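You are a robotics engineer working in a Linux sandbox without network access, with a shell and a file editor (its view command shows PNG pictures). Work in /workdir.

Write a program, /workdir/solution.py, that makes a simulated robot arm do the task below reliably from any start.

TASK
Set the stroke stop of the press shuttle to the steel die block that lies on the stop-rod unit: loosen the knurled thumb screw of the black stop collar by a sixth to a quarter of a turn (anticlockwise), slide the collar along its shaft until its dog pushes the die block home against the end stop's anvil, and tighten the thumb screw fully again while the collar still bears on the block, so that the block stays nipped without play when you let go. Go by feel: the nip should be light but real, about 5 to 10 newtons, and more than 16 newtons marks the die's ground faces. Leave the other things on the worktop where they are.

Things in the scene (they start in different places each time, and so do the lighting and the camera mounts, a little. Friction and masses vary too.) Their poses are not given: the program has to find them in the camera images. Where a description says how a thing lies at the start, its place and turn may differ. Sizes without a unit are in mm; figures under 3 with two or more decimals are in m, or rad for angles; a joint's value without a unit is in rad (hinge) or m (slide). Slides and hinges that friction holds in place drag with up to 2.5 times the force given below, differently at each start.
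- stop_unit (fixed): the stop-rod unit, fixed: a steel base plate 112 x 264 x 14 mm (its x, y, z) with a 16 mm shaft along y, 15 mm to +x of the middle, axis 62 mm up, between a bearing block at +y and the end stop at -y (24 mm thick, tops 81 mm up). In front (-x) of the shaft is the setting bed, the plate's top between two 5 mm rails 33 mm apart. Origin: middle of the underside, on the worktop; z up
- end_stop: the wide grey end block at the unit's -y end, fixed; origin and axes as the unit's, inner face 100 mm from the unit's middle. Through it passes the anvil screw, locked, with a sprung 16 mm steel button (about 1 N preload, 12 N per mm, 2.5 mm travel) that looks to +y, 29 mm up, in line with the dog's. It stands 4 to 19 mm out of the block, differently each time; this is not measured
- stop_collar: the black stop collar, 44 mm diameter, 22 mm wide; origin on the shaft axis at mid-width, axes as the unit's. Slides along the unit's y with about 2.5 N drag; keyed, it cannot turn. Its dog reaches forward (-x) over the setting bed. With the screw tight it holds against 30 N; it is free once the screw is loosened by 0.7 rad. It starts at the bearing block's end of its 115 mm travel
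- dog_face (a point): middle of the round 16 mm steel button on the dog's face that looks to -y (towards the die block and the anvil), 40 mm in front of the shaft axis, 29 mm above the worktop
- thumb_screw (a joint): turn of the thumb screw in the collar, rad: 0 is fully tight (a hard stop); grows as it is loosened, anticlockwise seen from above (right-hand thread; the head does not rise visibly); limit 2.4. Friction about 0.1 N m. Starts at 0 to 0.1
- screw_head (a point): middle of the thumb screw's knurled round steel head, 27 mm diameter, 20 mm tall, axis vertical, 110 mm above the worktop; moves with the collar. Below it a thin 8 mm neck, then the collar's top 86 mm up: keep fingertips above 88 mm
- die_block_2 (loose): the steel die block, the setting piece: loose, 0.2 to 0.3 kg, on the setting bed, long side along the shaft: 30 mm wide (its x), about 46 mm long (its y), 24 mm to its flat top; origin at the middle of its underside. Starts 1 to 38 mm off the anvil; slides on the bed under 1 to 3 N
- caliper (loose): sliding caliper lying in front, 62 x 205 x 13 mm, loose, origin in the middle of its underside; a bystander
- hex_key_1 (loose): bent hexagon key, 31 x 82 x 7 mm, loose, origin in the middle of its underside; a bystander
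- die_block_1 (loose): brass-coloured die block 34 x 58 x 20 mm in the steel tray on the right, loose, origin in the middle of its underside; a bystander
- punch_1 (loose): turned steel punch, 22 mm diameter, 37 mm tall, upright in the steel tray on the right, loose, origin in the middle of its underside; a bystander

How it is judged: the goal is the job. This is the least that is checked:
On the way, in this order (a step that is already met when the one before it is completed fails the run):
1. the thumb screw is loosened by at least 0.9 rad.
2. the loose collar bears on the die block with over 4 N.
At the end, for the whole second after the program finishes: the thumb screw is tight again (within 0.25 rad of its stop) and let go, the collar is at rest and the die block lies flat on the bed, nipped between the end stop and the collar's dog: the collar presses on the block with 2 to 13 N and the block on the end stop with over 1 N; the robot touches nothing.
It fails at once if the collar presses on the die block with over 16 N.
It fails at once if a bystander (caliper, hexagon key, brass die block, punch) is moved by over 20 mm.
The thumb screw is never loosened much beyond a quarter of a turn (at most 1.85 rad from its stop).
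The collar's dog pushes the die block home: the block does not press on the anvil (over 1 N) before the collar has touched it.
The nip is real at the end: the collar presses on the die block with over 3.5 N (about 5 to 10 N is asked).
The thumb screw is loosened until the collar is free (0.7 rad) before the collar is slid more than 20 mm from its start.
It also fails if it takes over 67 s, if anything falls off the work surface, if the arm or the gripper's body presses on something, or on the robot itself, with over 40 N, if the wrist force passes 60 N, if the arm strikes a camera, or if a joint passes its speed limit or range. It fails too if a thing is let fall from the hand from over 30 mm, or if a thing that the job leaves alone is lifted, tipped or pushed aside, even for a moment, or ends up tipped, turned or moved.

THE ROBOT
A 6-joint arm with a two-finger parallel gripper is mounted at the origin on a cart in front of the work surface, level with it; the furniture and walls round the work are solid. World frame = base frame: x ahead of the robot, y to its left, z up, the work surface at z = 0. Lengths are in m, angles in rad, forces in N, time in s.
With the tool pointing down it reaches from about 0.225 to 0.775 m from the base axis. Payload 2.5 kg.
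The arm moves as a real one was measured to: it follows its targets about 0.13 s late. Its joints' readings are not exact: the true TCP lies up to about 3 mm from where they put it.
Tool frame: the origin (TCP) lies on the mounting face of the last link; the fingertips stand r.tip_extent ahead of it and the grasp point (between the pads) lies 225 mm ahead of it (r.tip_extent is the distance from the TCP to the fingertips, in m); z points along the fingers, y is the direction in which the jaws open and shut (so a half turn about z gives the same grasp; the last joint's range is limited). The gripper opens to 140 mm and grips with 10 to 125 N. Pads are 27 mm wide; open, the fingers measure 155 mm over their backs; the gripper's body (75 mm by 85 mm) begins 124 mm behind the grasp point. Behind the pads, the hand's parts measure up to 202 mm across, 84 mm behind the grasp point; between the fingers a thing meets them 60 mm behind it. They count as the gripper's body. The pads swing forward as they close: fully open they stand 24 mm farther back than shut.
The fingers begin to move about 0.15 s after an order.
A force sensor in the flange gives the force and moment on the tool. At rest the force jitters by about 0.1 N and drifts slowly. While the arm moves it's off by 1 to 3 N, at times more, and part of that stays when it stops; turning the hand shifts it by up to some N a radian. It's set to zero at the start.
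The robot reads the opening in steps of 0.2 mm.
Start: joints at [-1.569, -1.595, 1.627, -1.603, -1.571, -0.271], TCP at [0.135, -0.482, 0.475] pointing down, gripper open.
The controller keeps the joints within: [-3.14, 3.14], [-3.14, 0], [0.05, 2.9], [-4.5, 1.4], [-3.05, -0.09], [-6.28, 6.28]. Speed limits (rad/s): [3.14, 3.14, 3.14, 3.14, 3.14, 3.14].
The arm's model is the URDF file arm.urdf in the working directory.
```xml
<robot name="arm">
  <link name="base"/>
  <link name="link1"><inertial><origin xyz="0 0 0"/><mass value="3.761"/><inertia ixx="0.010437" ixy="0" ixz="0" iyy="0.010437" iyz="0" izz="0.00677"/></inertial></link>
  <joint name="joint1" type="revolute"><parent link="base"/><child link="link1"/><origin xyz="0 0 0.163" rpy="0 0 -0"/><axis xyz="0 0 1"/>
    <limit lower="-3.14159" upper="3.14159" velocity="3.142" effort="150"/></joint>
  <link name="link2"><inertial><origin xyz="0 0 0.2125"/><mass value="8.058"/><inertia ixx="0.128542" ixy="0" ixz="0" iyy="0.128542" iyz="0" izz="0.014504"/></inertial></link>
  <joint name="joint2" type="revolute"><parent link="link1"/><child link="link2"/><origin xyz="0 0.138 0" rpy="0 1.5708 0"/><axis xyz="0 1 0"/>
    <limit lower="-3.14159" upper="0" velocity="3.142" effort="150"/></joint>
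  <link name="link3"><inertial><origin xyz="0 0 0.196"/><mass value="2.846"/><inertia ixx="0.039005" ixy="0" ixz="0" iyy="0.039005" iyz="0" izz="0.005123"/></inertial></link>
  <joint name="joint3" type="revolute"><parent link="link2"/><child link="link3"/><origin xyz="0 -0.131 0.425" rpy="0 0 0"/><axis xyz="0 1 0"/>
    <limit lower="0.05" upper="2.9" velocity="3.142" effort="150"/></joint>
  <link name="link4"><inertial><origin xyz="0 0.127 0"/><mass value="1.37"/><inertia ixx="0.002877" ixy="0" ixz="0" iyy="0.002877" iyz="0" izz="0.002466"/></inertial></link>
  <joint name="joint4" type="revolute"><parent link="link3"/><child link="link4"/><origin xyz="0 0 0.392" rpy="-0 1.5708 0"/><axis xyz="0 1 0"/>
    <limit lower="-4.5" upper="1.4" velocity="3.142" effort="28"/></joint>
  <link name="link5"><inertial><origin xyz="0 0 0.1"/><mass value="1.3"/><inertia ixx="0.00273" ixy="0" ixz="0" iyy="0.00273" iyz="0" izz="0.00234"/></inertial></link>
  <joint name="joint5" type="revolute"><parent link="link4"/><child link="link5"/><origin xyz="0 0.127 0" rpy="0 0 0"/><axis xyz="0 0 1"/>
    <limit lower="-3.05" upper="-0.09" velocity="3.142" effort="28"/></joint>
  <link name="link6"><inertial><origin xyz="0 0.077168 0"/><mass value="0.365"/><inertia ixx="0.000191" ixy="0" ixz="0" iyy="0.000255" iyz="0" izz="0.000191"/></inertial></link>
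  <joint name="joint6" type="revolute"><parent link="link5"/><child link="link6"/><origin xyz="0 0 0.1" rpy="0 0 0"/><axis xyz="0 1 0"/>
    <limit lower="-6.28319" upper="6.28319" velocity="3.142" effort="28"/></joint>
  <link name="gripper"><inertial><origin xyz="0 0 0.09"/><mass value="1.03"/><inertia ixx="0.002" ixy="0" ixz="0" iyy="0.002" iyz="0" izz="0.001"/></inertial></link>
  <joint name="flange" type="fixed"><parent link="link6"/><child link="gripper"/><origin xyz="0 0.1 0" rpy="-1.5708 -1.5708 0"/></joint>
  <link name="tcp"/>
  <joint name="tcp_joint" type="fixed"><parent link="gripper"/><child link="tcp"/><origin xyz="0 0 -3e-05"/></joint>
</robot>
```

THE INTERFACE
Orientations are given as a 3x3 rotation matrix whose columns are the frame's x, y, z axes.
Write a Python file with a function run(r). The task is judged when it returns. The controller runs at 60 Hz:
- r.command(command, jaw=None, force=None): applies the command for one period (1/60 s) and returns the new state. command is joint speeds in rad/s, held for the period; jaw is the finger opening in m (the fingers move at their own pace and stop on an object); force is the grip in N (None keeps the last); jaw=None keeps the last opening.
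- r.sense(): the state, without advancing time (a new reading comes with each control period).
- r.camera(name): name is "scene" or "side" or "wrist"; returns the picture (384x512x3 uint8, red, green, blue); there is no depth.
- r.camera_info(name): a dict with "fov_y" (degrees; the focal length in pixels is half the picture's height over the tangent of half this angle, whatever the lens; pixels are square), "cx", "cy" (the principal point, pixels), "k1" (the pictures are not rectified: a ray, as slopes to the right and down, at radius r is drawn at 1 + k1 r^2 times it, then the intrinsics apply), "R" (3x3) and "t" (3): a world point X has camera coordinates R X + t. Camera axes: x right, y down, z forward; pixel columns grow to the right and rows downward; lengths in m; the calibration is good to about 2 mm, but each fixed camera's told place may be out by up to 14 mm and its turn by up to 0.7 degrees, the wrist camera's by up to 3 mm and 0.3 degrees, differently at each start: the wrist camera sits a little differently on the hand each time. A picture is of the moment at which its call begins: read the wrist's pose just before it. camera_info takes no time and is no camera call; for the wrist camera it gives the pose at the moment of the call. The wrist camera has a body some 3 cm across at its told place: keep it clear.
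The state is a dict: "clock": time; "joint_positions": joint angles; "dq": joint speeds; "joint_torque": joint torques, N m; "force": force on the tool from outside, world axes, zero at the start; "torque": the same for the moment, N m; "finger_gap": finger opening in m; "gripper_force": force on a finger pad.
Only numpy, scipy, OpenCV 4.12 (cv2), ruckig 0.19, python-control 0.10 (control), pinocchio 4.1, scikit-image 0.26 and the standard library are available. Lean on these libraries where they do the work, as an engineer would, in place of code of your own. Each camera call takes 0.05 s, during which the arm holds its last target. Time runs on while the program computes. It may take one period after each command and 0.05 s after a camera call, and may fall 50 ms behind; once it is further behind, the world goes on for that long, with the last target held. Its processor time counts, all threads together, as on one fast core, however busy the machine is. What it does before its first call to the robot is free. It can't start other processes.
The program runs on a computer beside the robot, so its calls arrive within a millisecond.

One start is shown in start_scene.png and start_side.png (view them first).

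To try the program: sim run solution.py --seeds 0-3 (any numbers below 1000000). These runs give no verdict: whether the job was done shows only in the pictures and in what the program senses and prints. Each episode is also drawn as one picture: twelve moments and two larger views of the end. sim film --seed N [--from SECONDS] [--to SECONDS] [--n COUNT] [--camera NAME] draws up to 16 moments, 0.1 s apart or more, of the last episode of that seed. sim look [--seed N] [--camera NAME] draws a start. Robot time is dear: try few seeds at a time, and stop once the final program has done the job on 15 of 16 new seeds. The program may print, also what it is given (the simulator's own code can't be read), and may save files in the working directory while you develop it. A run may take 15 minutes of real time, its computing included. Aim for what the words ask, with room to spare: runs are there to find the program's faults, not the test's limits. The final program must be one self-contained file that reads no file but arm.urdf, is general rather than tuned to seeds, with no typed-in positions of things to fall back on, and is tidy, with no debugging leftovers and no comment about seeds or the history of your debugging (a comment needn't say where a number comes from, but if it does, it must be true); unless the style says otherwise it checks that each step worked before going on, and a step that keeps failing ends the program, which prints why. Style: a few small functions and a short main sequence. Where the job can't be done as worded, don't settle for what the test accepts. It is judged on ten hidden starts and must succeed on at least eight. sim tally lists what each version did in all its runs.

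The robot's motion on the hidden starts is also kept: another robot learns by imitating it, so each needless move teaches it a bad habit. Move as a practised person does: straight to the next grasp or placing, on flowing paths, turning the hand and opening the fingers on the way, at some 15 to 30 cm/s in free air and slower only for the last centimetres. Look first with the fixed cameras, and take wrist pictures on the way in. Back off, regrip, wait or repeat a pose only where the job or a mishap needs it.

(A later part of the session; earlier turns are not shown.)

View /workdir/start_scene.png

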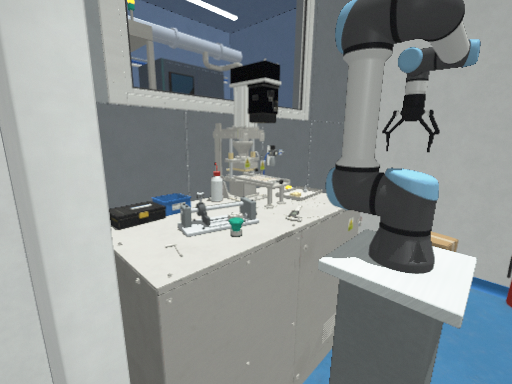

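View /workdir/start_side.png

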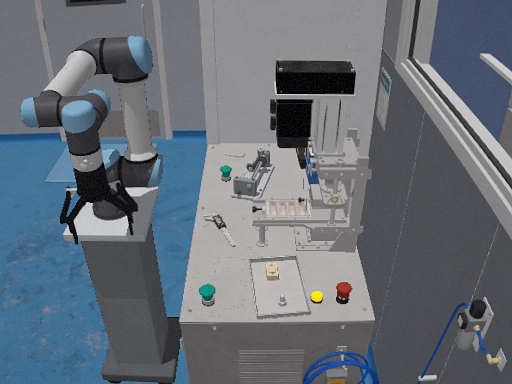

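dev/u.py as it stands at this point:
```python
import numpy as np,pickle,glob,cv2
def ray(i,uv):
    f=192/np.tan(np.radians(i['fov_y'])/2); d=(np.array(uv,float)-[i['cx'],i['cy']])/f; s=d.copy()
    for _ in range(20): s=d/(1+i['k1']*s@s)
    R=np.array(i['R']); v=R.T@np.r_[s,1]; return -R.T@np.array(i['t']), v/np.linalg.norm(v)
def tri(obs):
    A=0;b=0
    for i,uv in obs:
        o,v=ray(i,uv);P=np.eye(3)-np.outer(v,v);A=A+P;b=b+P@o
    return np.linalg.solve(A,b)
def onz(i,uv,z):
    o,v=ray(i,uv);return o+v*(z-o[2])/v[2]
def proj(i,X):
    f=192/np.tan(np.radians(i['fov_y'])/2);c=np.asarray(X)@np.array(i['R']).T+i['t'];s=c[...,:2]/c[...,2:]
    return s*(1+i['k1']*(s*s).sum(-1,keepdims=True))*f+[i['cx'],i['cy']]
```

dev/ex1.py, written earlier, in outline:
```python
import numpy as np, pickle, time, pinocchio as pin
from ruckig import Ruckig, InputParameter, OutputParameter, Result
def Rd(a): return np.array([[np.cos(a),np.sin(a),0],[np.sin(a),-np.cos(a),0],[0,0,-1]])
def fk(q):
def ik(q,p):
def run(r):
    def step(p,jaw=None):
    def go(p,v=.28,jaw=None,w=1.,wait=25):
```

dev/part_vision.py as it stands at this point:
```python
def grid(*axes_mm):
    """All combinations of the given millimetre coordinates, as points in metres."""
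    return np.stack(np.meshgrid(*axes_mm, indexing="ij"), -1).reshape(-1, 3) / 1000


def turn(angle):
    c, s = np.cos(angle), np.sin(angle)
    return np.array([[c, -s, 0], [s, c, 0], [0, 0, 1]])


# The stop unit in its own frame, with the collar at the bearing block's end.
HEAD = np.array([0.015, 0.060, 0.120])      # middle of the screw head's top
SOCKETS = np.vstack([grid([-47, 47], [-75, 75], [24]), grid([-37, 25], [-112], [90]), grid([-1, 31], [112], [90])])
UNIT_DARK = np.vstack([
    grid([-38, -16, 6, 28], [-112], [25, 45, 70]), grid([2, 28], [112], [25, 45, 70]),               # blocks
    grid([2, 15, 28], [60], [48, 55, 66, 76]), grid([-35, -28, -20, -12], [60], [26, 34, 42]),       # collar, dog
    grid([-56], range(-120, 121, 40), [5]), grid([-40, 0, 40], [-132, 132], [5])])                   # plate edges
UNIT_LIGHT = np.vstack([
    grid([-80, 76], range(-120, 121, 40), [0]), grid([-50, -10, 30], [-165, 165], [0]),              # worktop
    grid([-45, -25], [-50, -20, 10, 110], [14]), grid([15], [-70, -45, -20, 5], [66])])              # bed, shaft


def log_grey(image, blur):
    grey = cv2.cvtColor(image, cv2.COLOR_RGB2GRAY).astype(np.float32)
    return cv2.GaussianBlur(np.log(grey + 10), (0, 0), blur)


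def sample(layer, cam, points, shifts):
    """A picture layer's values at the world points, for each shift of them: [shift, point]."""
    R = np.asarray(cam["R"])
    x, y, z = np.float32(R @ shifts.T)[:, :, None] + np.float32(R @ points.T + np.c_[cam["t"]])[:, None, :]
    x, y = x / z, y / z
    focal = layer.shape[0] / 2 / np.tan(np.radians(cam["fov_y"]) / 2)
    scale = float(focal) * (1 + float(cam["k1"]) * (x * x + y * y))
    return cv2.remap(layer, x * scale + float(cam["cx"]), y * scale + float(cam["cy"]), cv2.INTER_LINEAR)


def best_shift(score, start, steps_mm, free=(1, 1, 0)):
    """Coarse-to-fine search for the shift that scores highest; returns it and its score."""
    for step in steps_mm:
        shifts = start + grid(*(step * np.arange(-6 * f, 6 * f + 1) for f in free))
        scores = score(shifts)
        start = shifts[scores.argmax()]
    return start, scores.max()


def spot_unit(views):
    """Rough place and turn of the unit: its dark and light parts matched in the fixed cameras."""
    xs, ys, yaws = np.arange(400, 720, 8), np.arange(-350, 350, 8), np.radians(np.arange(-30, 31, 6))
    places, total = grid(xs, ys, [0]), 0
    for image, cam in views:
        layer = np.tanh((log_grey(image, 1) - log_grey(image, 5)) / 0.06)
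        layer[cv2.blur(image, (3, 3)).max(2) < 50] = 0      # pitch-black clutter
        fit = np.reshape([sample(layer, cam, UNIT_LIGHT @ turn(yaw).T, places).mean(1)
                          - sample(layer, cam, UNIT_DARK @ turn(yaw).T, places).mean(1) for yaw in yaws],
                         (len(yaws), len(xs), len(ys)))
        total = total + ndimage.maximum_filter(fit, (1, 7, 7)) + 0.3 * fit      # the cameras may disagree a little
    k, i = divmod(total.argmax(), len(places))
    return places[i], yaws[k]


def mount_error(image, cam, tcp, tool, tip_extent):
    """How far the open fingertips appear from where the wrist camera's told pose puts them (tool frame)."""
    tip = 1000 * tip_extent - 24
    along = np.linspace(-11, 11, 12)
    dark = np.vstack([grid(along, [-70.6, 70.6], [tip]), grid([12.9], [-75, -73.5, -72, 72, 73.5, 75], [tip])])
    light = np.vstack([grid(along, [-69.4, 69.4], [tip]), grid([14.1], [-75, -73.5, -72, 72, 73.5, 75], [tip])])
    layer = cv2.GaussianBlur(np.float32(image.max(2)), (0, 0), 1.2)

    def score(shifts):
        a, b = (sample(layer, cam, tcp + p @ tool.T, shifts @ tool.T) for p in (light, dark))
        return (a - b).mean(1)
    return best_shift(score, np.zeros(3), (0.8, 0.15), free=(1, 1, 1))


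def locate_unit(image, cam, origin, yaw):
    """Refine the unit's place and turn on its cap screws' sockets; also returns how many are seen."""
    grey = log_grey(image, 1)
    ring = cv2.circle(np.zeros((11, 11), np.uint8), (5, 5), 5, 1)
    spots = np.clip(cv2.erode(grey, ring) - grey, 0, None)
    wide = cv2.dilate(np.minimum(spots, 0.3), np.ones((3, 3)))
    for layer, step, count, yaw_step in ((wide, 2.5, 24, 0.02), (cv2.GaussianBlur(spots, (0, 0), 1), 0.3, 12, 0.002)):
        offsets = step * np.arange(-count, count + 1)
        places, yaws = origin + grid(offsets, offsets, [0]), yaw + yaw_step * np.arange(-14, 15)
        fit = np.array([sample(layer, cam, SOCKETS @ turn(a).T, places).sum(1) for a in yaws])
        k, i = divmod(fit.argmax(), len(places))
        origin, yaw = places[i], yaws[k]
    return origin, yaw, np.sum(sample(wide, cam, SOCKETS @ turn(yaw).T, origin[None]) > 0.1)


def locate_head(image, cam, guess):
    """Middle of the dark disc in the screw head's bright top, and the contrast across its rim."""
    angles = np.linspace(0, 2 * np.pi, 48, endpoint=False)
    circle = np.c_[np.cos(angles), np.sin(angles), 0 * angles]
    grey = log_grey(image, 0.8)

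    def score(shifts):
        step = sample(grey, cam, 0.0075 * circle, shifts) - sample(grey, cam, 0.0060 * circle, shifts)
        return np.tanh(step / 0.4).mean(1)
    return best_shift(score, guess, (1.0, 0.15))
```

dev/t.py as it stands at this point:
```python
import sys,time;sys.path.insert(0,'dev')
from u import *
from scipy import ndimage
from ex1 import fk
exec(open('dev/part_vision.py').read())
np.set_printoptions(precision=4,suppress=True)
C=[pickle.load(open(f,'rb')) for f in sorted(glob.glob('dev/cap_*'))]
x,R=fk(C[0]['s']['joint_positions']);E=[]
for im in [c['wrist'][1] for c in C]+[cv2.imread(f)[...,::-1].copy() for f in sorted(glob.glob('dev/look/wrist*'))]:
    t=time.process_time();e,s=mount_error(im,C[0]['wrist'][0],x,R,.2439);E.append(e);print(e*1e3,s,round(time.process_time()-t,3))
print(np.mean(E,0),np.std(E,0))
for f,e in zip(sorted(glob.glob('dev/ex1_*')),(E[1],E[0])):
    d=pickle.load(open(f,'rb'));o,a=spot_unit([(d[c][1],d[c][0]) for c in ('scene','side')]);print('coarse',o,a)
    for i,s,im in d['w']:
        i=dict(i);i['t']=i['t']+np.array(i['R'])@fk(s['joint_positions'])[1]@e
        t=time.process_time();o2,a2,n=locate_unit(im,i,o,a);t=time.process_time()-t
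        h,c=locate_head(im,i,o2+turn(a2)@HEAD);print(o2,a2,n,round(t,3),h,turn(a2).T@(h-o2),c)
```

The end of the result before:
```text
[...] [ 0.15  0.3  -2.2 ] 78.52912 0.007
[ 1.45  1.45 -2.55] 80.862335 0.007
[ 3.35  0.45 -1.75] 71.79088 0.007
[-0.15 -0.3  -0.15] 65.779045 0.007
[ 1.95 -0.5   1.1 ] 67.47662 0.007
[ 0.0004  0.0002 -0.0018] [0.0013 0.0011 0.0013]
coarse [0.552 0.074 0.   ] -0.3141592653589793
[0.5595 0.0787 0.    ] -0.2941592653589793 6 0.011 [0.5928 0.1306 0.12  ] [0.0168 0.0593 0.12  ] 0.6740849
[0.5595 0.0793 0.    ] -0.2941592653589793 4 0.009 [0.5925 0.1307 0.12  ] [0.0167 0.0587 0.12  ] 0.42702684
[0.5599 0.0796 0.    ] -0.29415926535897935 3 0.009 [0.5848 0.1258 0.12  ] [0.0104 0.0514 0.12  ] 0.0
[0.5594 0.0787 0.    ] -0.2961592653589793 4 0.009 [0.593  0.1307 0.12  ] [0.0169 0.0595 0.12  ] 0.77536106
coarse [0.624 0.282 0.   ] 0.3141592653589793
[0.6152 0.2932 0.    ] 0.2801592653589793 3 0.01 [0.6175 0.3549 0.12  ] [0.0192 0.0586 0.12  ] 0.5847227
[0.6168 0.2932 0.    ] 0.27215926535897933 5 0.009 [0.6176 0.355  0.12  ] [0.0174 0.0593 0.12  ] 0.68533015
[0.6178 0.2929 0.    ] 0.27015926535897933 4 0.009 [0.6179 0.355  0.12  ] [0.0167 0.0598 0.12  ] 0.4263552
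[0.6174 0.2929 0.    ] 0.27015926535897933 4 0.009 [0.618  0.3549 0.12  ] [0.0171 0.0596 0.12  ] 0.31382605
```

```bash
cd /workdir; cat > dev/part_head.py <<'E'
import cv2
import numpy as np
import pinocchio as pin
from ruckig import InputParameter, OutputParameter, Result, Ruckig
from scipy import ndimage

DT = 1 / 60
MODEL = pin.buildModelFromUrdf("arm.urdf")
DATA = MODEL.createData()
TCP = MODEL.getFrameId("tcp")


class Failed(Exception):
    """A step did not work; the message says why."""


E
cat > dev/part_arm.py <<'E'


def tool_pose(q):
    pin.framesForwardKinematics(MODEL, DATA, q)
    return DATA.oMf[TCP].translation.copy(), DATA.oMf[TCP].rotation.copy()


class Arm:
    """The arm with its tool pointing down; a pose is (x, y, z, yaw) of the TCP."""

    def __init__(self, r):
        self.r, self.state = r, r.sense()
        self.q = np.array(self.state["joint_positions"])
        self.target, self.speed, self.accel = self.pose(), np.zeros(4), np.zeros(4)
        self.mount = np.zeros(3)

    def pose(self):
        p, R = tool_pose(self.state["joint_positions"])
        return np.r_[p, np.arctan2(R[0, 0], -R[1, 0]) - np.pi / 2]

    def step(self, target, **grip):
        """One control period towards a target pose."""
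        q, down = self.q, turn(target[3]) @ np.diag([1, -1, -1])
        for _ in range(2):
            p, R = tool_pose(q)
            J = pin.computeFrameJacobian(MODEL, DATA, q, TCP, pin.LOCAL_WORLD_ALIGNED)
            q = q + np.linalg.solve(J, np.r_[target[:3] - p, pin.log3(down @ R.T)])
        self.state = self.r.command((q - self.q) / DT, **grip)
        self.q, self.target = q, np.array(target)

    def move(self, goal, speed, within=0.0, **grip):
        """Head for a pose; with `within`, return that far short of it, still moving, so the next move blends in."""
        planner, plan, out = Ruckig(4, DT), InputParameter(4), OutputParameter(4)
        plan.current_position, plan.current_velocity, plan.current_acceleration = self.target, self.speed, self.accel
        plan.target_position = goal
        plan.max_velocity, plan.max_acceleration, plan.max_jerk = [speed] * 3 + [1], [0.6] * 3 + [3], [4] * 3 + [20]
        result = Result.Working
        while result == Result.Working and np.linalg.norm((goal - self.target)[:3]) >= within:
            result = planner.update(plan, out)
            out.pass_to_input(plan)
            self.speed, self.accel = np.array(out.new_velocity), np.array(out.new_acceleration)
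            self.step(np.array(out.new_position), **grip)

    def wrist_view(self):
        """A wrist picture and its camera, corrected for the mount's error."""
        cam = dict(self.r.camera_info("wrist"))
        cam["t"] = cam["t"] + cam["R"] @ tool_pose(self.r.sense()["joint_positions"])[1] @ self.mount
        return self.r.camera("wrist"), cam


def approach(arm):
    """Find the screw and bring the open fingers round its head; returns the unit's origin and turn."""
    r = arm.r
    origin, yaw = spot_unit([(r.camera(name), r.camera_info(name)) for name in ("scene", "side")])
    arm.mount, _ = mount_error(*arm.wrist_view(), *tool_pose(arm.q), r.tip_extent)

    def above(head, tip_height):
        return np.r_[head[:2], tip_height + r.tip_extent, yaw - np.pi / 2 - 0.9]
    head = origin + turn(yaw) @ HEAD
    arm.move(above(head, 0.22) - [0.12, 0, 0, 0], 0.28, within=0.22, jaw=0.06, force=40)
    arm.move(above(head, 0.19), 0.28, within=0.012)
    origin, yaw, seen = locate_unit(*arm.wrist_view(), origin, yaw)
    head = origin + turn(yaw) @ HEAD
    arm.move(above(head, 0.13), 0.2, within=0.012, jaw=0.045)
    head, contrast = locate_head(*arm.wrist_view(), head)
    print(origin, yaw, seen, head, turn(yaw).T @ (head - origin), contrast, arm.mount)
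    if seen < 3 or contrast < 0.25:
        raise Failed("vision")
    arm.move(above(head, 0.097), 0.08)
    return origin, yaw
E
cat > dev/part_log.py <<'E'


import pickle, time, traceback
_run = run
class Spy:
    def __init__(s, r): s.r=r; s.log=[]; s.pics=[]; s.tip_extent=r.tip_extent; s.sense=r.sense; s.camera_info=r.camera_info
    def command(s, c, **k):
        st=s.r.command(c, **k); s.log.append((np.array(c), st)); return st
    def camera(s, n):
        i, st = s.r.camera_info(n), s.r.sense(); im=s.r.camera(n); s.pics.append((n,i,st,im)); return im
def run(r):
    s=Spy(r)
    try: _run(s)
    except Exception: print(traceback.format_exc())
    name='%04d'%(int(abs(r.camera_info('side')['t'][0])*1e6)%10000); print('log',name)
    pickle.dump((s.log,s.pics),open(f'dev/logs/{name}.pkl','wb'))
E
cat > dev/part_ex2.py <<'E'

def run(r):
    arm=Arm(r); origin,yaw=approach(arm); U=turn(yaw)
    def wait(n,**k):
        F=[]
        for _ in range(n): arm.step(arm.target,**k); F.append(arm.state['force'])
        return np.mean(F[n//2:],0)
    f0=wait(30); a0=arm.target[3]; a00=-1.298
    b=np.linalg.solve((turn(a0)-turn(a00))[:2,:2],f0[:2])
    def F(): return U.T@(arm.state['force']-f0-(turn(arm.pose()[3])-turn(a0))@np.r_[b,0])
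    def adm(v=0,w=0,free=(1,1,1),**k):
        f=F(); d=U@(1e-4*f*free+[0,v,0])
        arm.step(arm.target+DT*np.r_[d,w],**k); return f
    for _ in range(90): adm(jaw=0.0,force=40)
    print(arm.state['finger_gap'])
    for ax in (0,1,2):
        for sg in (1,-1):
            d=np.r_[(turn(a0)[:,ax])*sg*0.0003/6,0]
            for _ in range(6): arm.step(arm.target+d)
            wait(24)
    for k in range(120): adm(w=1.3/2*(1-np.cos(2*np.pi*k/120)))
    for k in range(20): adm()
    for k in range(90): adm(v=-0.05*(1-np.cos(2*np.pi*k/90)),free=(1,0,1))
    H=[]
    for k in range(60*12):
        H.append(adm(v=-0.003,free=(1,0,1))[1])
        if k>60 and np.mean(H[-3:])-np.mean(H[-60:-45])>4.5: break
    wait(40)
    for k in range(60): adm(v=0.002,free=(1,0,1))
    wait(20)
    for k in range(60): adm(v=-0.002,free=(1,0,1))
    wait(30)
    for k in range(150): adm(w=-1.3/2.5*(1-np.cos(2*np.pi*k/150)),free=(1,0,1))
    for k in range(40): adm(w=-.3,free=(1,0,1))
    wait(20); wait(40,jaw=.05)
    arm.move(arm.target+[0,0,.08,0],.2); wait(20); arm.wrist_view()
E
mkdir -p dev/logs; cat dev/part_{head,vision,arm,ex2,log}.py > dev/ex2.py; sim run dev/ex2.py --seeds 0
cat > dev/plot.py <<'E'
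import sys;sys.path.insert(0,'dev')
from u import *
from ex1 import fk
import matplotlib; matplotlib.use('Agg'); import matplotlib.pyplot as P
def rz(a):return np.array([[np.cos(a),-np.sin(a),0],[np.sin(a),np.cos(a),0],[0,0,1]])
def load(n):
    L,pics=pickle.load(open(f'dev/logs/{n}.pkl','rb'));S=[l[1] for l in L];g=lambda k:np.array([s[k] for s in S])
    q=g('joint_positions');qt=pics[0][2]['joint_positions']+np.cumsum([l[0] for l in L],0)/60
    def po(q):
        p,R=fk(q);return np.r_[p,np.arctan2(R[0,0],-R[1,0])-np.pi/2]
    return dict(t=g('clock'),p=np.array([po(x) for x in q]),pt=np.array([po(x) for x in qt]),F=g('force'),M=g('torque'),gap=g('finger_gap'),gf=g('gripper_force'),pics=pics)
def prep(d):
    i=np.argmax(d['gap']<.043);i0=i-4;yaw=d['p'][i0,3]+np.pi/2+.9;U=rz(yaw);d['i0']=i0;d['U']=U
    for k in 'FM':
        f0=d[k][i0-8:i0].mean(0);a0=d['p'][i0,3];b=np.r_[np.linalg.solve((rz(a0)-rz(d['p'][0,3]))[:2,:2],f0[:2]),0]
        d[k+'c']=np.array([U.T@(f-f0-(rz(a)-rz(a0))@b) for f,a in zip(d[k],d['p'][:,3])])
    d['G']=np.c_[-d['Mc'][:,1],d['Mc'][:,0]]/.23
    d['u']=(d['p'][:,:3]-d['p'][i0,:3])@U*1e3;d['ut']=(d['pt'][:,:3]-d['p'][i0,:3])@U*1e3
    return d
if __name__=='__main__':
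    ns=sys.argv[1].split(',');fig,ax=P.subplots(6,len(ns),figsize=(20,16),squeeze=False,sharex='col')
    for c,n in enumerate(ns):
        d=prep(load(n));s=slice(d['i0']-30,None);t=d['t'][s];a=ax[:,c]
        if len(sys.argv)>2: s=(d['t']>float(sys.argv[2]))&(d['t']<float(sys.argv[3]));t=d['t'][s]
        a[0].plot(t,d['Fc'][s,1],t,d['G'][s,1]);a[0].set_title(n+' along: force, moment/L')
        a[1].plot(t,d['Fc'][s,0],t,d['G'][s,0],t,d['Fc'][s,2]);a[1].set_title('across F, M/L, z')
        a[2].plot(t,d['Mc'][s,2],t,d['p'][s,3]-d['p'][d['i0'],3]);a[2].set_title('Mz, turn')
        a[3].plot(t,d['u'][s,0],t,d['u'][s,2],t,d['ut'][s,1]-d['u'][s,1]);a[3].set_ylim(-2,2);a[3].set_title('x, z, lag y')
        y=d['u'][s,1];a[4].plot(t,y);a[4].set_ylim(y.min()-.3,y.min()+3);a[5].plot(t,d['gap'][s]*1e3,t,d['gf'][s],t,-y)
    for a in ax.flat:a.grid()
    P.tight_layout();P.savefig('dev/p.png')
E
python dev/plot.py $(ls -t dev/logs | head -1 | cut -c1-4)
```

View /workdir/dev/p.png

```text
seed 0: ran (28.87 s, 0.09 s of it while the program computed)
  peaks (forces smoothed over 0.04 s; joint_speed as a share of its limit): {'wrist_N': 9.29, 'joint_speed': 0.49}
  printed:
    [0.5608 0.079  0.    ] -0.2861592653589793 5 [0.59312621 0.13162606 0.12      ] [0.01615692 0.05961074 0.12      ] 0.7407901 [-0.00065  0.00045 -0.00305]
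    0.023715
    log 2745
seed 0 drawn, picture: /workdir/pics/film_5_0.png
1 run
```

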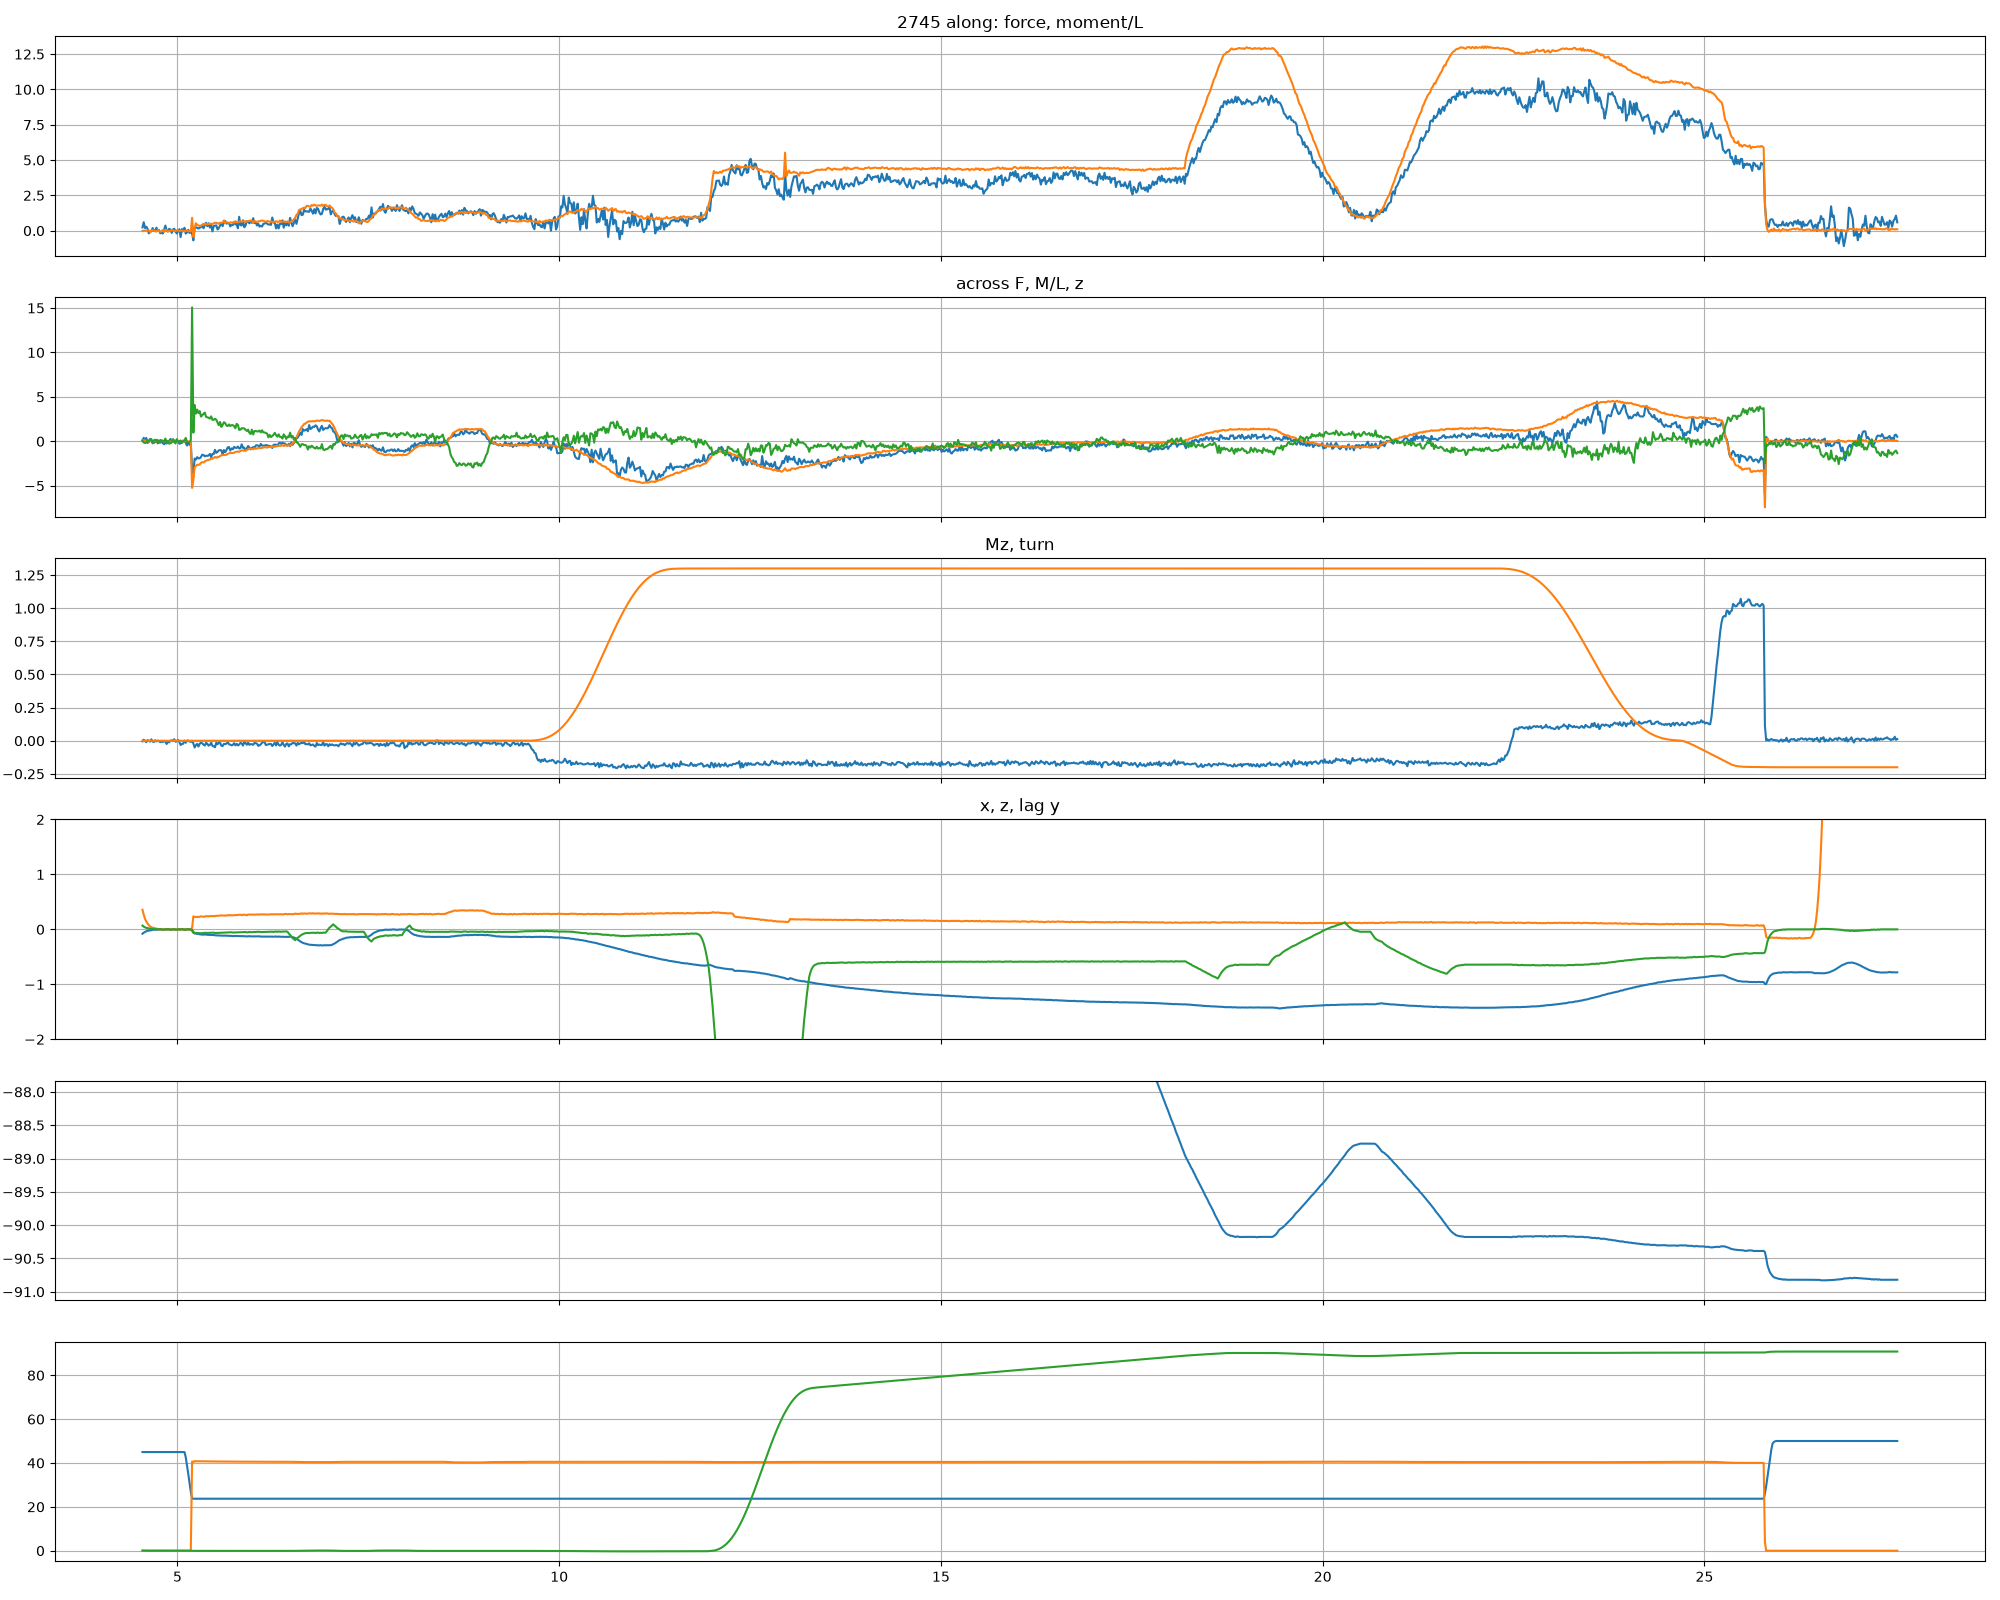

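```bash
cd /workdir; cat > dev/t.py <<'E'
import sys;sys.path.insert(0,'dev')
from plot import *
d=prep(load('2745'));t=d['t'];fig,ax=P.subplots(2,2,figsize=(18,12))
s=(t>17)&(t<22.3);print(np.polyfit(d['G'][s,1]*.23,d['Fc'][s,1],1)**-1)
s2=(t>6)&(t<9.5);print(np.polyfit(d['G'][s2,0]*.23,d['Fc'][s2,0],1)**-1)
G=d['G']*.23/.331
ax[0,0].plot(-d['u'][s,1],G[s,1],'.-',-d['ut'][s,1],G[s,1],'.-');ax[0,1].plot(G[s,1],d['Fc'][s,1],'.')
s=(t>11.7)&(t<15);ax[1,0].plot(-d['u'][s,1],G[s,1],'.-');ax[1,1].plot(t[s],G[s,1],'.-')
for a in ax.flat:a.grid()
P.tight_layout();P.savefig('dev/p.png')
cv2.imwrite('dev/w.png',np.hstack([p[3][...,::-1] for p in d['pics'][3:]]))
E
python dev/t.py
```

View /workdir/dev/p.png

View /workdir/dev/w.png

View /workdir/pics/film_5_0.png

```text
[0.32764191 2.64650228]
[  0.33941678 -50.57478565]
```

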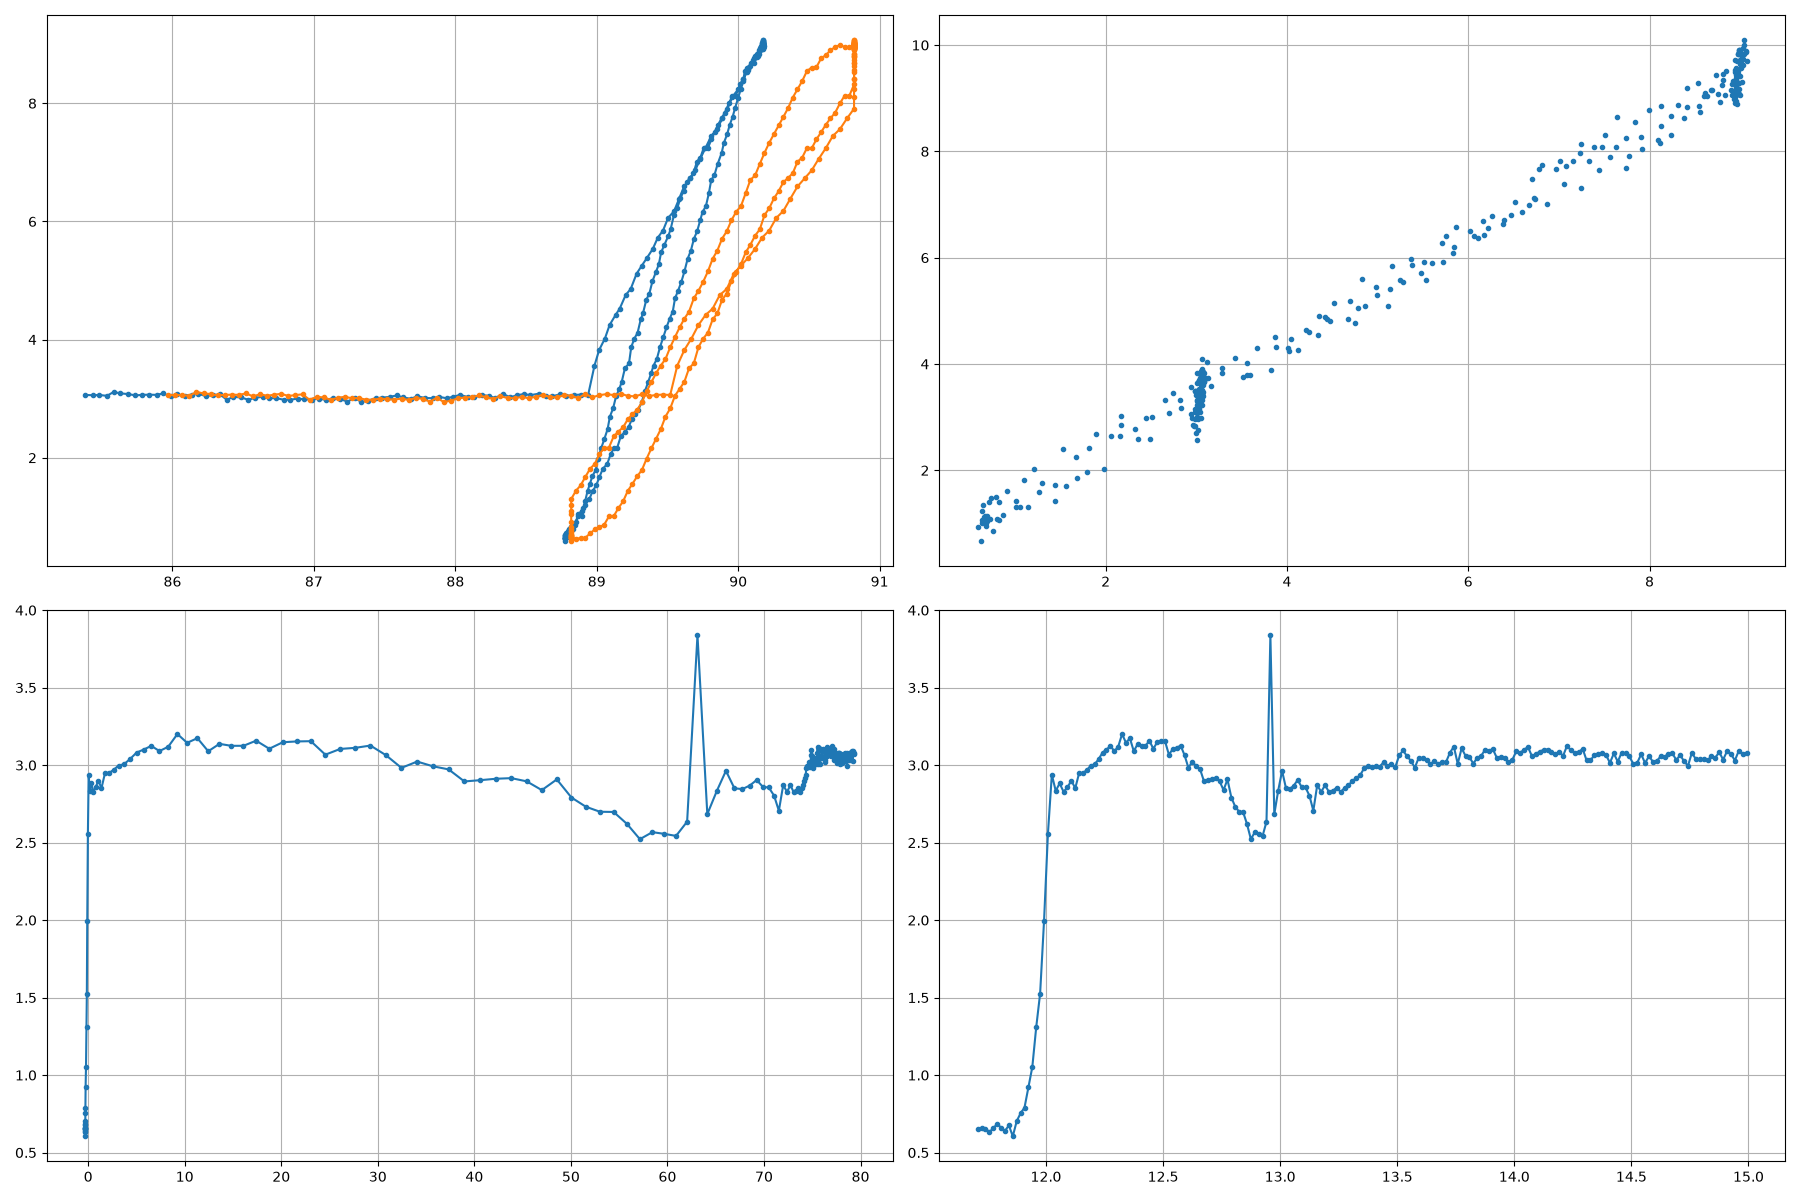

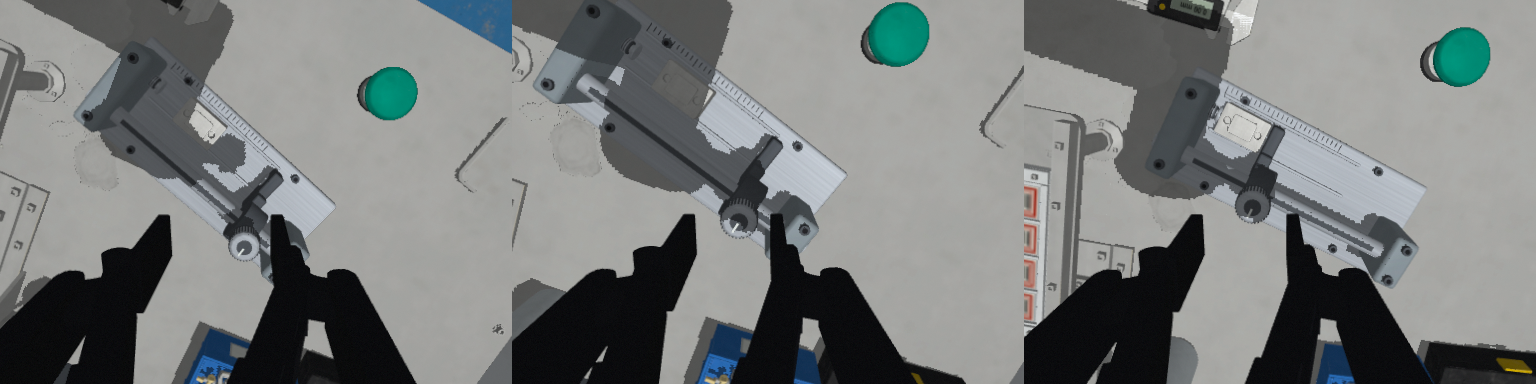

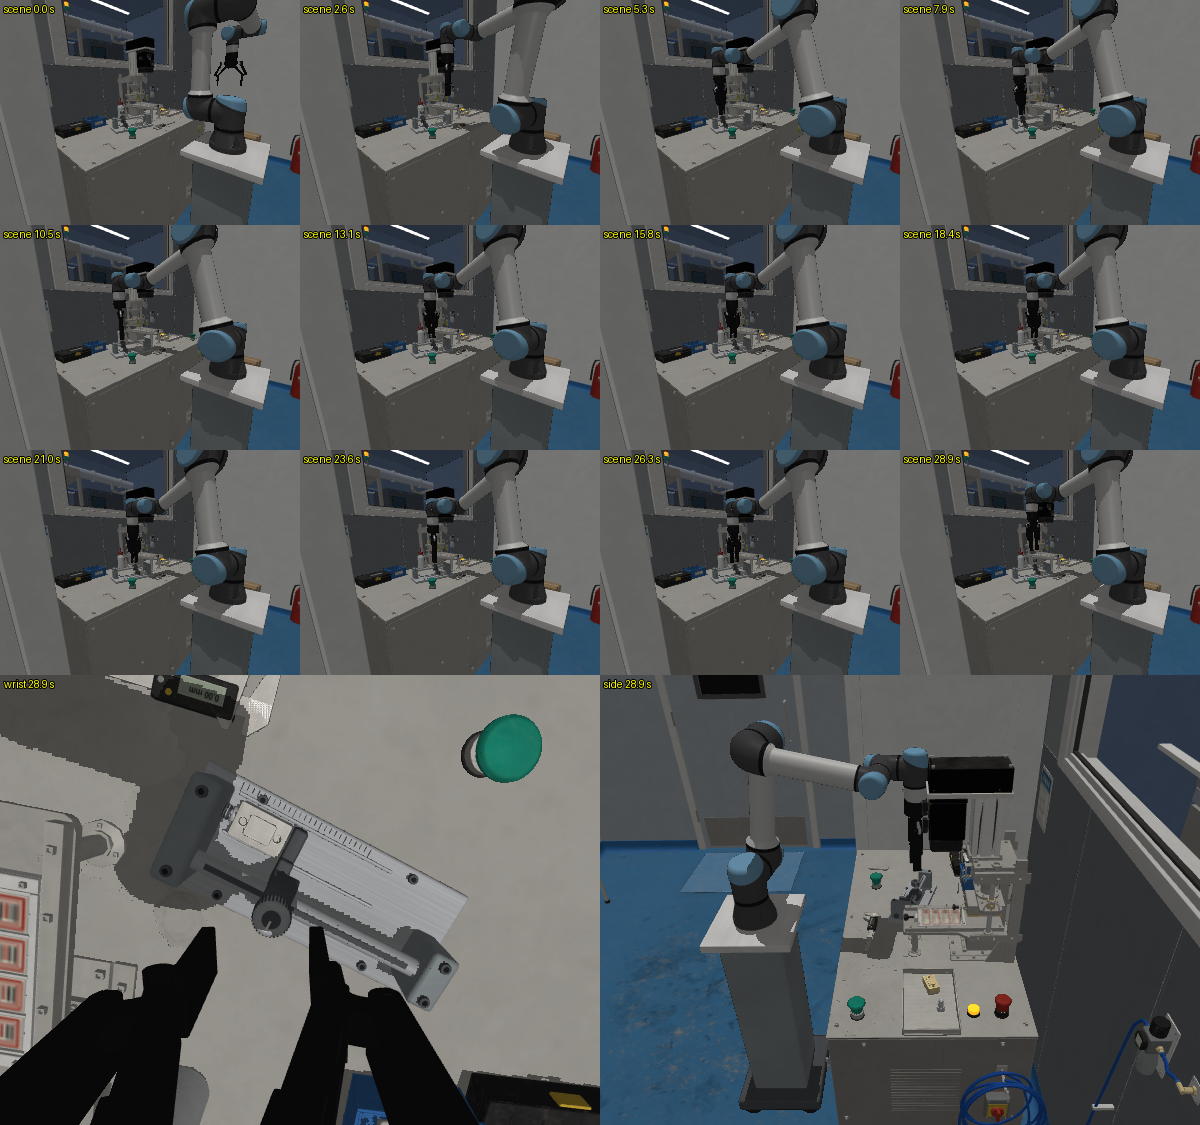

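```bash
cd /workdir; cat > solution.py <<'E'
"""Set the stroke stop: loosen the collar's thumb screw, nip the die block by feel, tighten the screw.

One grasp of the screw's head, from above, serves for all three. The fixed cameras find the unit roughly
and the wrist camera finds the head on the way in; from there on the wrist's force sensor guides the hand.
"""
from collections import deque

import cv2
import numpy as np
import pinocchio as pin
from ruckig import InputParameter, OutputParameter, Result, Ruckig
from scipy import ndimage

DT = 1 / 60
MODEL = pin.buildModelFromUrdf("arm.urdf")
DATA = MODEL.createData()
TCP = MODEL.getFrameId("tcp")

GRIP = 40.0             # N
TIP_HEIGHT = 0.097      # m, fingertips above the worktop while they hold the head
LOOSEN = 1.3            # rad, midway between a sixth and a quarter of a turn
GRASP_TURN = -0.9       # rad; the pads pass parallel to the shaft mid-turn, so an off-centre grasp shifts the collar least
NIP = 7.0               # N, push on top of the sliding friction
CREEP_FROM = 0.078      # m of the collar's travel, short of where the block can first meet the anvil
TRAVEL = 0.112          # m, just short of the collar's full travel
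LEVER = 0.33            # m, moment read at the wrist per newton of sideways force on the head
GIVE = 0.0005           # m/s per N: how readily the hand yields sideways


class Failed(Exception):
    """A step did not work; the message says why."""


def grid(*axes_mm):
    """All combinations of the given millimetre coordinates, as points in metres."""
    return np.stack(np.meshgrid(*axes_mm, indexing="ij"), -1).reshape(-1, 3) / 1000


def turn(angle):
    c, s = np.cos(angle), np.sin(angle)
    return np.array([[c, -s, 0], [s, c, 0], [0, 0, 1]])


# ---------------------------------------------------------------- seeing

E
python - <<'E'
v=open('dev/part_vision.py').read();v=v[v.index('# The stop unit in its own'):]
a=open('dev/part_arm.py').read();a=a[a.index('def tool_pose'):a.index('def approach')]
rest='''class Hold:
    """The hand round the screw's head: feels the load in the unit's axes and yields to it."""

    def __init__(self, arm, unit_yaw):
        self.arm, self.axes, self.start = arm, turn(unit_yaw), arm.target
        self.zero = self.bias = None

    def tare(self, states):
        """Zero the sensor on unloaded readings. Its drift since the start gives the bias that turns with the hand."""
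        self.zero = np.mean([np.c_[s["force"], s["torque"]] for s in states], 0)
        swing = turn(self.start[3]) - turn(self.arm.home[3])
        self.bias = np.linalg.pinv(swing, rcond=1e-6) @ self.zero

    def feel(self):
        """Force across the shaft, along it and up, and the twist. Sideways forces come from the quieter moments."""
        state = self.arm.state
        drift = (turn(self.arm.pose()[3]) - turn(self.start[3])) @ self.bias
        force, moment = (self.axes.T @ (np.c_[state["force"], state["torque"]] - self.zero - drift)).T
        return np.array([-moment[1] / LEVER, moment[0] / LEVER, force[2], moment[2]])

    def step(self, spin=0.0, push=0.0, slide=None, **grip):
        """One period: turn at `spin`, and either bear towards the anvil with `push` or go there at speed `slide`."""
        across, along, up, _ = self.feel()
        if max(abs(across), abs(along), abs(up)) > 25:
            raise Failed("unexpected load on the hand")
        velocity = [GIVE * across, GIVE * (along - push) if slide is None else -slide, 0.3 * GIVE * up]
        self.arm.step(self.arm.target + DT * np.r_[self.axes @ velocity, spin], **grip)

    def slid(self):
        return (self.start - self.arm.target)[:3] @ self.axes[:, 1]

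    def turned(self):
        return self.arm.target[3] - self.start[3]


# ---------------------------------------------------------------- the job

def hand_over(arm, head, unit_yaw, tip_height):
    return np.r_[head[:2], tip_height + arm.r.tip_extent, unit_yaw - np.pi / 2 + GRASP_TURN]


def find_unit(arm):
    """Look with the fixed cameras, travel to the unit and measure it from the wrist; returns head and turn."""
    r = arm.r
    origin, yaw = spot_unit([(r.camera(name), r.camera_info(name)) for name in ("scene", "side")])
    arm.mount, contrast = mount_error(*arm.wrist_view(), *tool_pose(arm.q), r.tip_extent)
    if contrast < 20:
        raise Failed("the fingertips are not where the wrist camera should see them")
    view = hand_over(arm, origin + turn(yaw) @ HEAD, yaw, 0.19)
    arm.move(view + [-0.12, 0, 0.03, 0], 0.28, within=0.22, jaw=0.06)      # come in from the front, clear of the press
    for aside in ([0, 0, 0, 0], [0, 0.04, 0.04, 0.3], [-0.04, 0, 0.04, 0.6]):
        arm.move(view + aside, 0.28, within=0.012)
        seen_origin, seen_yaw, sockets = locate_unit(*arm.wrist_view(), origin, yaw)
        if sockets >= 4:
            return seen_origin + turn(seen_yaw) @ HEAD, seen_yaw
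    raise Failed("the wrist camera does not see the stop unit")


def grasp_screw(arm, head, yaw):
    """Take a close look at the head on the way down, and close the fingers gently on it."""
    for look_height in (0.13, 0.15, 0.17):
        arm.move(hand_over(arm, head, yaw, look_height), 0.2, within=0.012, jaw=0.045)
        seen_head, contrast = locate_head(*arm.wrist_view(), head)
        if contrast < 0.25:
            continue
        arm.move(hand_over(arm, seen_head, yaw, TIP_HEIGHT), 0.08)
        hold, unloaded = Hold(arm, yaw), deque(maxlen=8)
        for jaw in np.linspace(0.045, 0.030, 18):      # the fingers lag, so they touch nothing yet
            arm.step(arm.target, jaw=jaw, force=GRIP)
            unloaded.append(arm.state)
        hold.tare(unloaded)
        for jaw in np.linspace(0.030, 0.010, 24):
            hold.step(jaw=jaw)
        if 0.020 < arm.state["finger_gap"] < 0.030 and arm.state["gripper_force"] > GRIP / 2:
            return hold
        release(arm)
    raise Failed("could not find and grip the screw's head")


def loosen(hold):
    steps, twists = 100, []
    for k in range(steps):
        hold.step(spin=LOOSEN / (steps * DT) * (1 - np.cos(2 * np.pi * k / steps)))
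        twists.append(-hold.feel()[3])
    if not 0.02 < np.median(twists) < 0.6:
        raise Failed("the screw did not turn with the hand")


def nip_block(hold):
    """Slide until the push stands NIP above its last level stretch, the friction of collar and block."""
    recent, friction, speed = deque(maxlen=6), 0.0, 0.0
    while hold.slid() < TRAVEL:
        push = hold.feel()[1]
        recent.append(push)
        if hold.slid() < 0.015:
            friction = push
            if push > 14:
                raise Failed("the collar does not slide")
        elif np.ptp(recent) < 0.3 and push < friction + NIP / 2:
            friction = np.mean(recent)
        missing = friction + NIP - push
        if missing < 0.3:
            if hold.slid() < CREEP_FROM - 0.01:
                raise Failed("the collar stopped before the block could be home")
            return friction
        cruise = np.clip(0.005 + 2.5 * (CREEP_FROM - hold.slid()), 0.005, 0.05)
        speed = min(cruise * min(missing / 5.5, 1), speed + 0.15 * DT)
        hold.step(slide=speed)
    raise Failed("the collar met no resistance: no block between dog and anvil")


def tighten(hold, friction):
    """Turn the screw to its stop while bearing with NIP, which leaves friction to keep the collar still."""
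    spin, twists = 0.0, []
    while hold.turned() > -0.3:
        spin = min(0.9, spin + 2.5 * DT, 0.15 + 3 * max(hold.turned(), 0))
        hold.step(spin=-spin, push=NIP)
        _, push, _, twist = hold.feel()
        twists.append(twist)
        if hold.turned() > 0.5 and abs(push - NIP) > friction + 2:
            raise Failed("the collar shifted while the screw was tightened")
        if hold.turned() < 0.15 and twist > np.median(twists) + 0.2:
            for _ in range(8):      # the lagging wrist seats the screw firmly
                hold.step(push=NIP)
            return
    raise Failed("the screw did not come tight")


def release(arm):
    for _ in range(15):
        arm.step(arm.target, jaw=0.05)
    arm.move(arm.target + [0, 0, 0.06, 0], 0.2)


def run(r):
    arm = Arm(r)
    try:
        head, yaw = find_unit(arm)
        hold = grasp_screw(arm, head, yaw)
        loosen(hold)
        friction = nip_block(hold)
        tighten(hold, friction)
        print(f"Stop set: collar slid {1000 * hold.slid():.1f} mm against {friction:.1f} N of friction.")
    except Failed as why:
        print("Stopped:", why)
    release(arm)
'''
a=a.replace("        self.target, self.speed, self.accel = self.pose(), np.zeros(4), np.zeros(4)\n        self.mount = np.zeros(3)\n","        self.home = self.target = self.pose()\n        self.speed, self.accel, self.mount = np.zeros(4), np.zeros(4), np.zeros(3)\n")
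open('solution.py','a').write(v+"\n\n# ---------------------------------------------------------------- moving and feeling\n\n"+a+rest)
E
cat solution.py dev/part_log.py > dev/logged.py; sim run dev/logged.py --seeds 1-4
```

```text
seed 1: ran (17.76 s, 0.09 s of it while the program computed)
  peaks (forces smoothed over 0.04 s; joint_speed as a share of its limit): {'wrist_N': 9.66, 'joint_speed': 0.48}
  printed:
    Stop set: collar slid 91.2 mm against 2.9 N of friction.
    log 3858
seed 2: ran (18.22 s, 0.1 s of it while the program computed)
  peaks (forces smoothed over 0.04 s; joint_speed as a share of its limit): {'wrist_N': 9.72, 'joint_speed': 0.48}
  printed:
    Stop set: collar slid 95.1 mm against 3.0 N of friction.
    log 6692
seed 3: ran (16.75 s, 0.1 s of it while the program computed)
  peaks (forces smoothed over 0.04 s; joint_speed as a share of its limit): {'wrist_N': 9.61, 'joint_speed': 0.48}
  printed:
    Stop set: collar slid 88.3 mm against 2.9 N of friction.
    log 6722
seed 4: ran (16.67 s, 0.1 s of it while the program computed)
  peaks (forces smoothed over 0.04 s; joint_speed as a share of its limit): {'wrist_N': 9.71, 'joint_speed': 0.48}
  printed:
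    Stop set: collar slid 85.9 mm against 3.1 N of friction.
    log 0756
seed 1 drawn, picture: /workdir/pics/film_9_1.png
seed 2 drawn, picture: /workdir/pics/film_9_2.png
seed 3 drawn, picture: /workdir/pics/film_9_3.png
seed 4 drawn, picture: /workdir/pics/film_9_4.png
4 run
```

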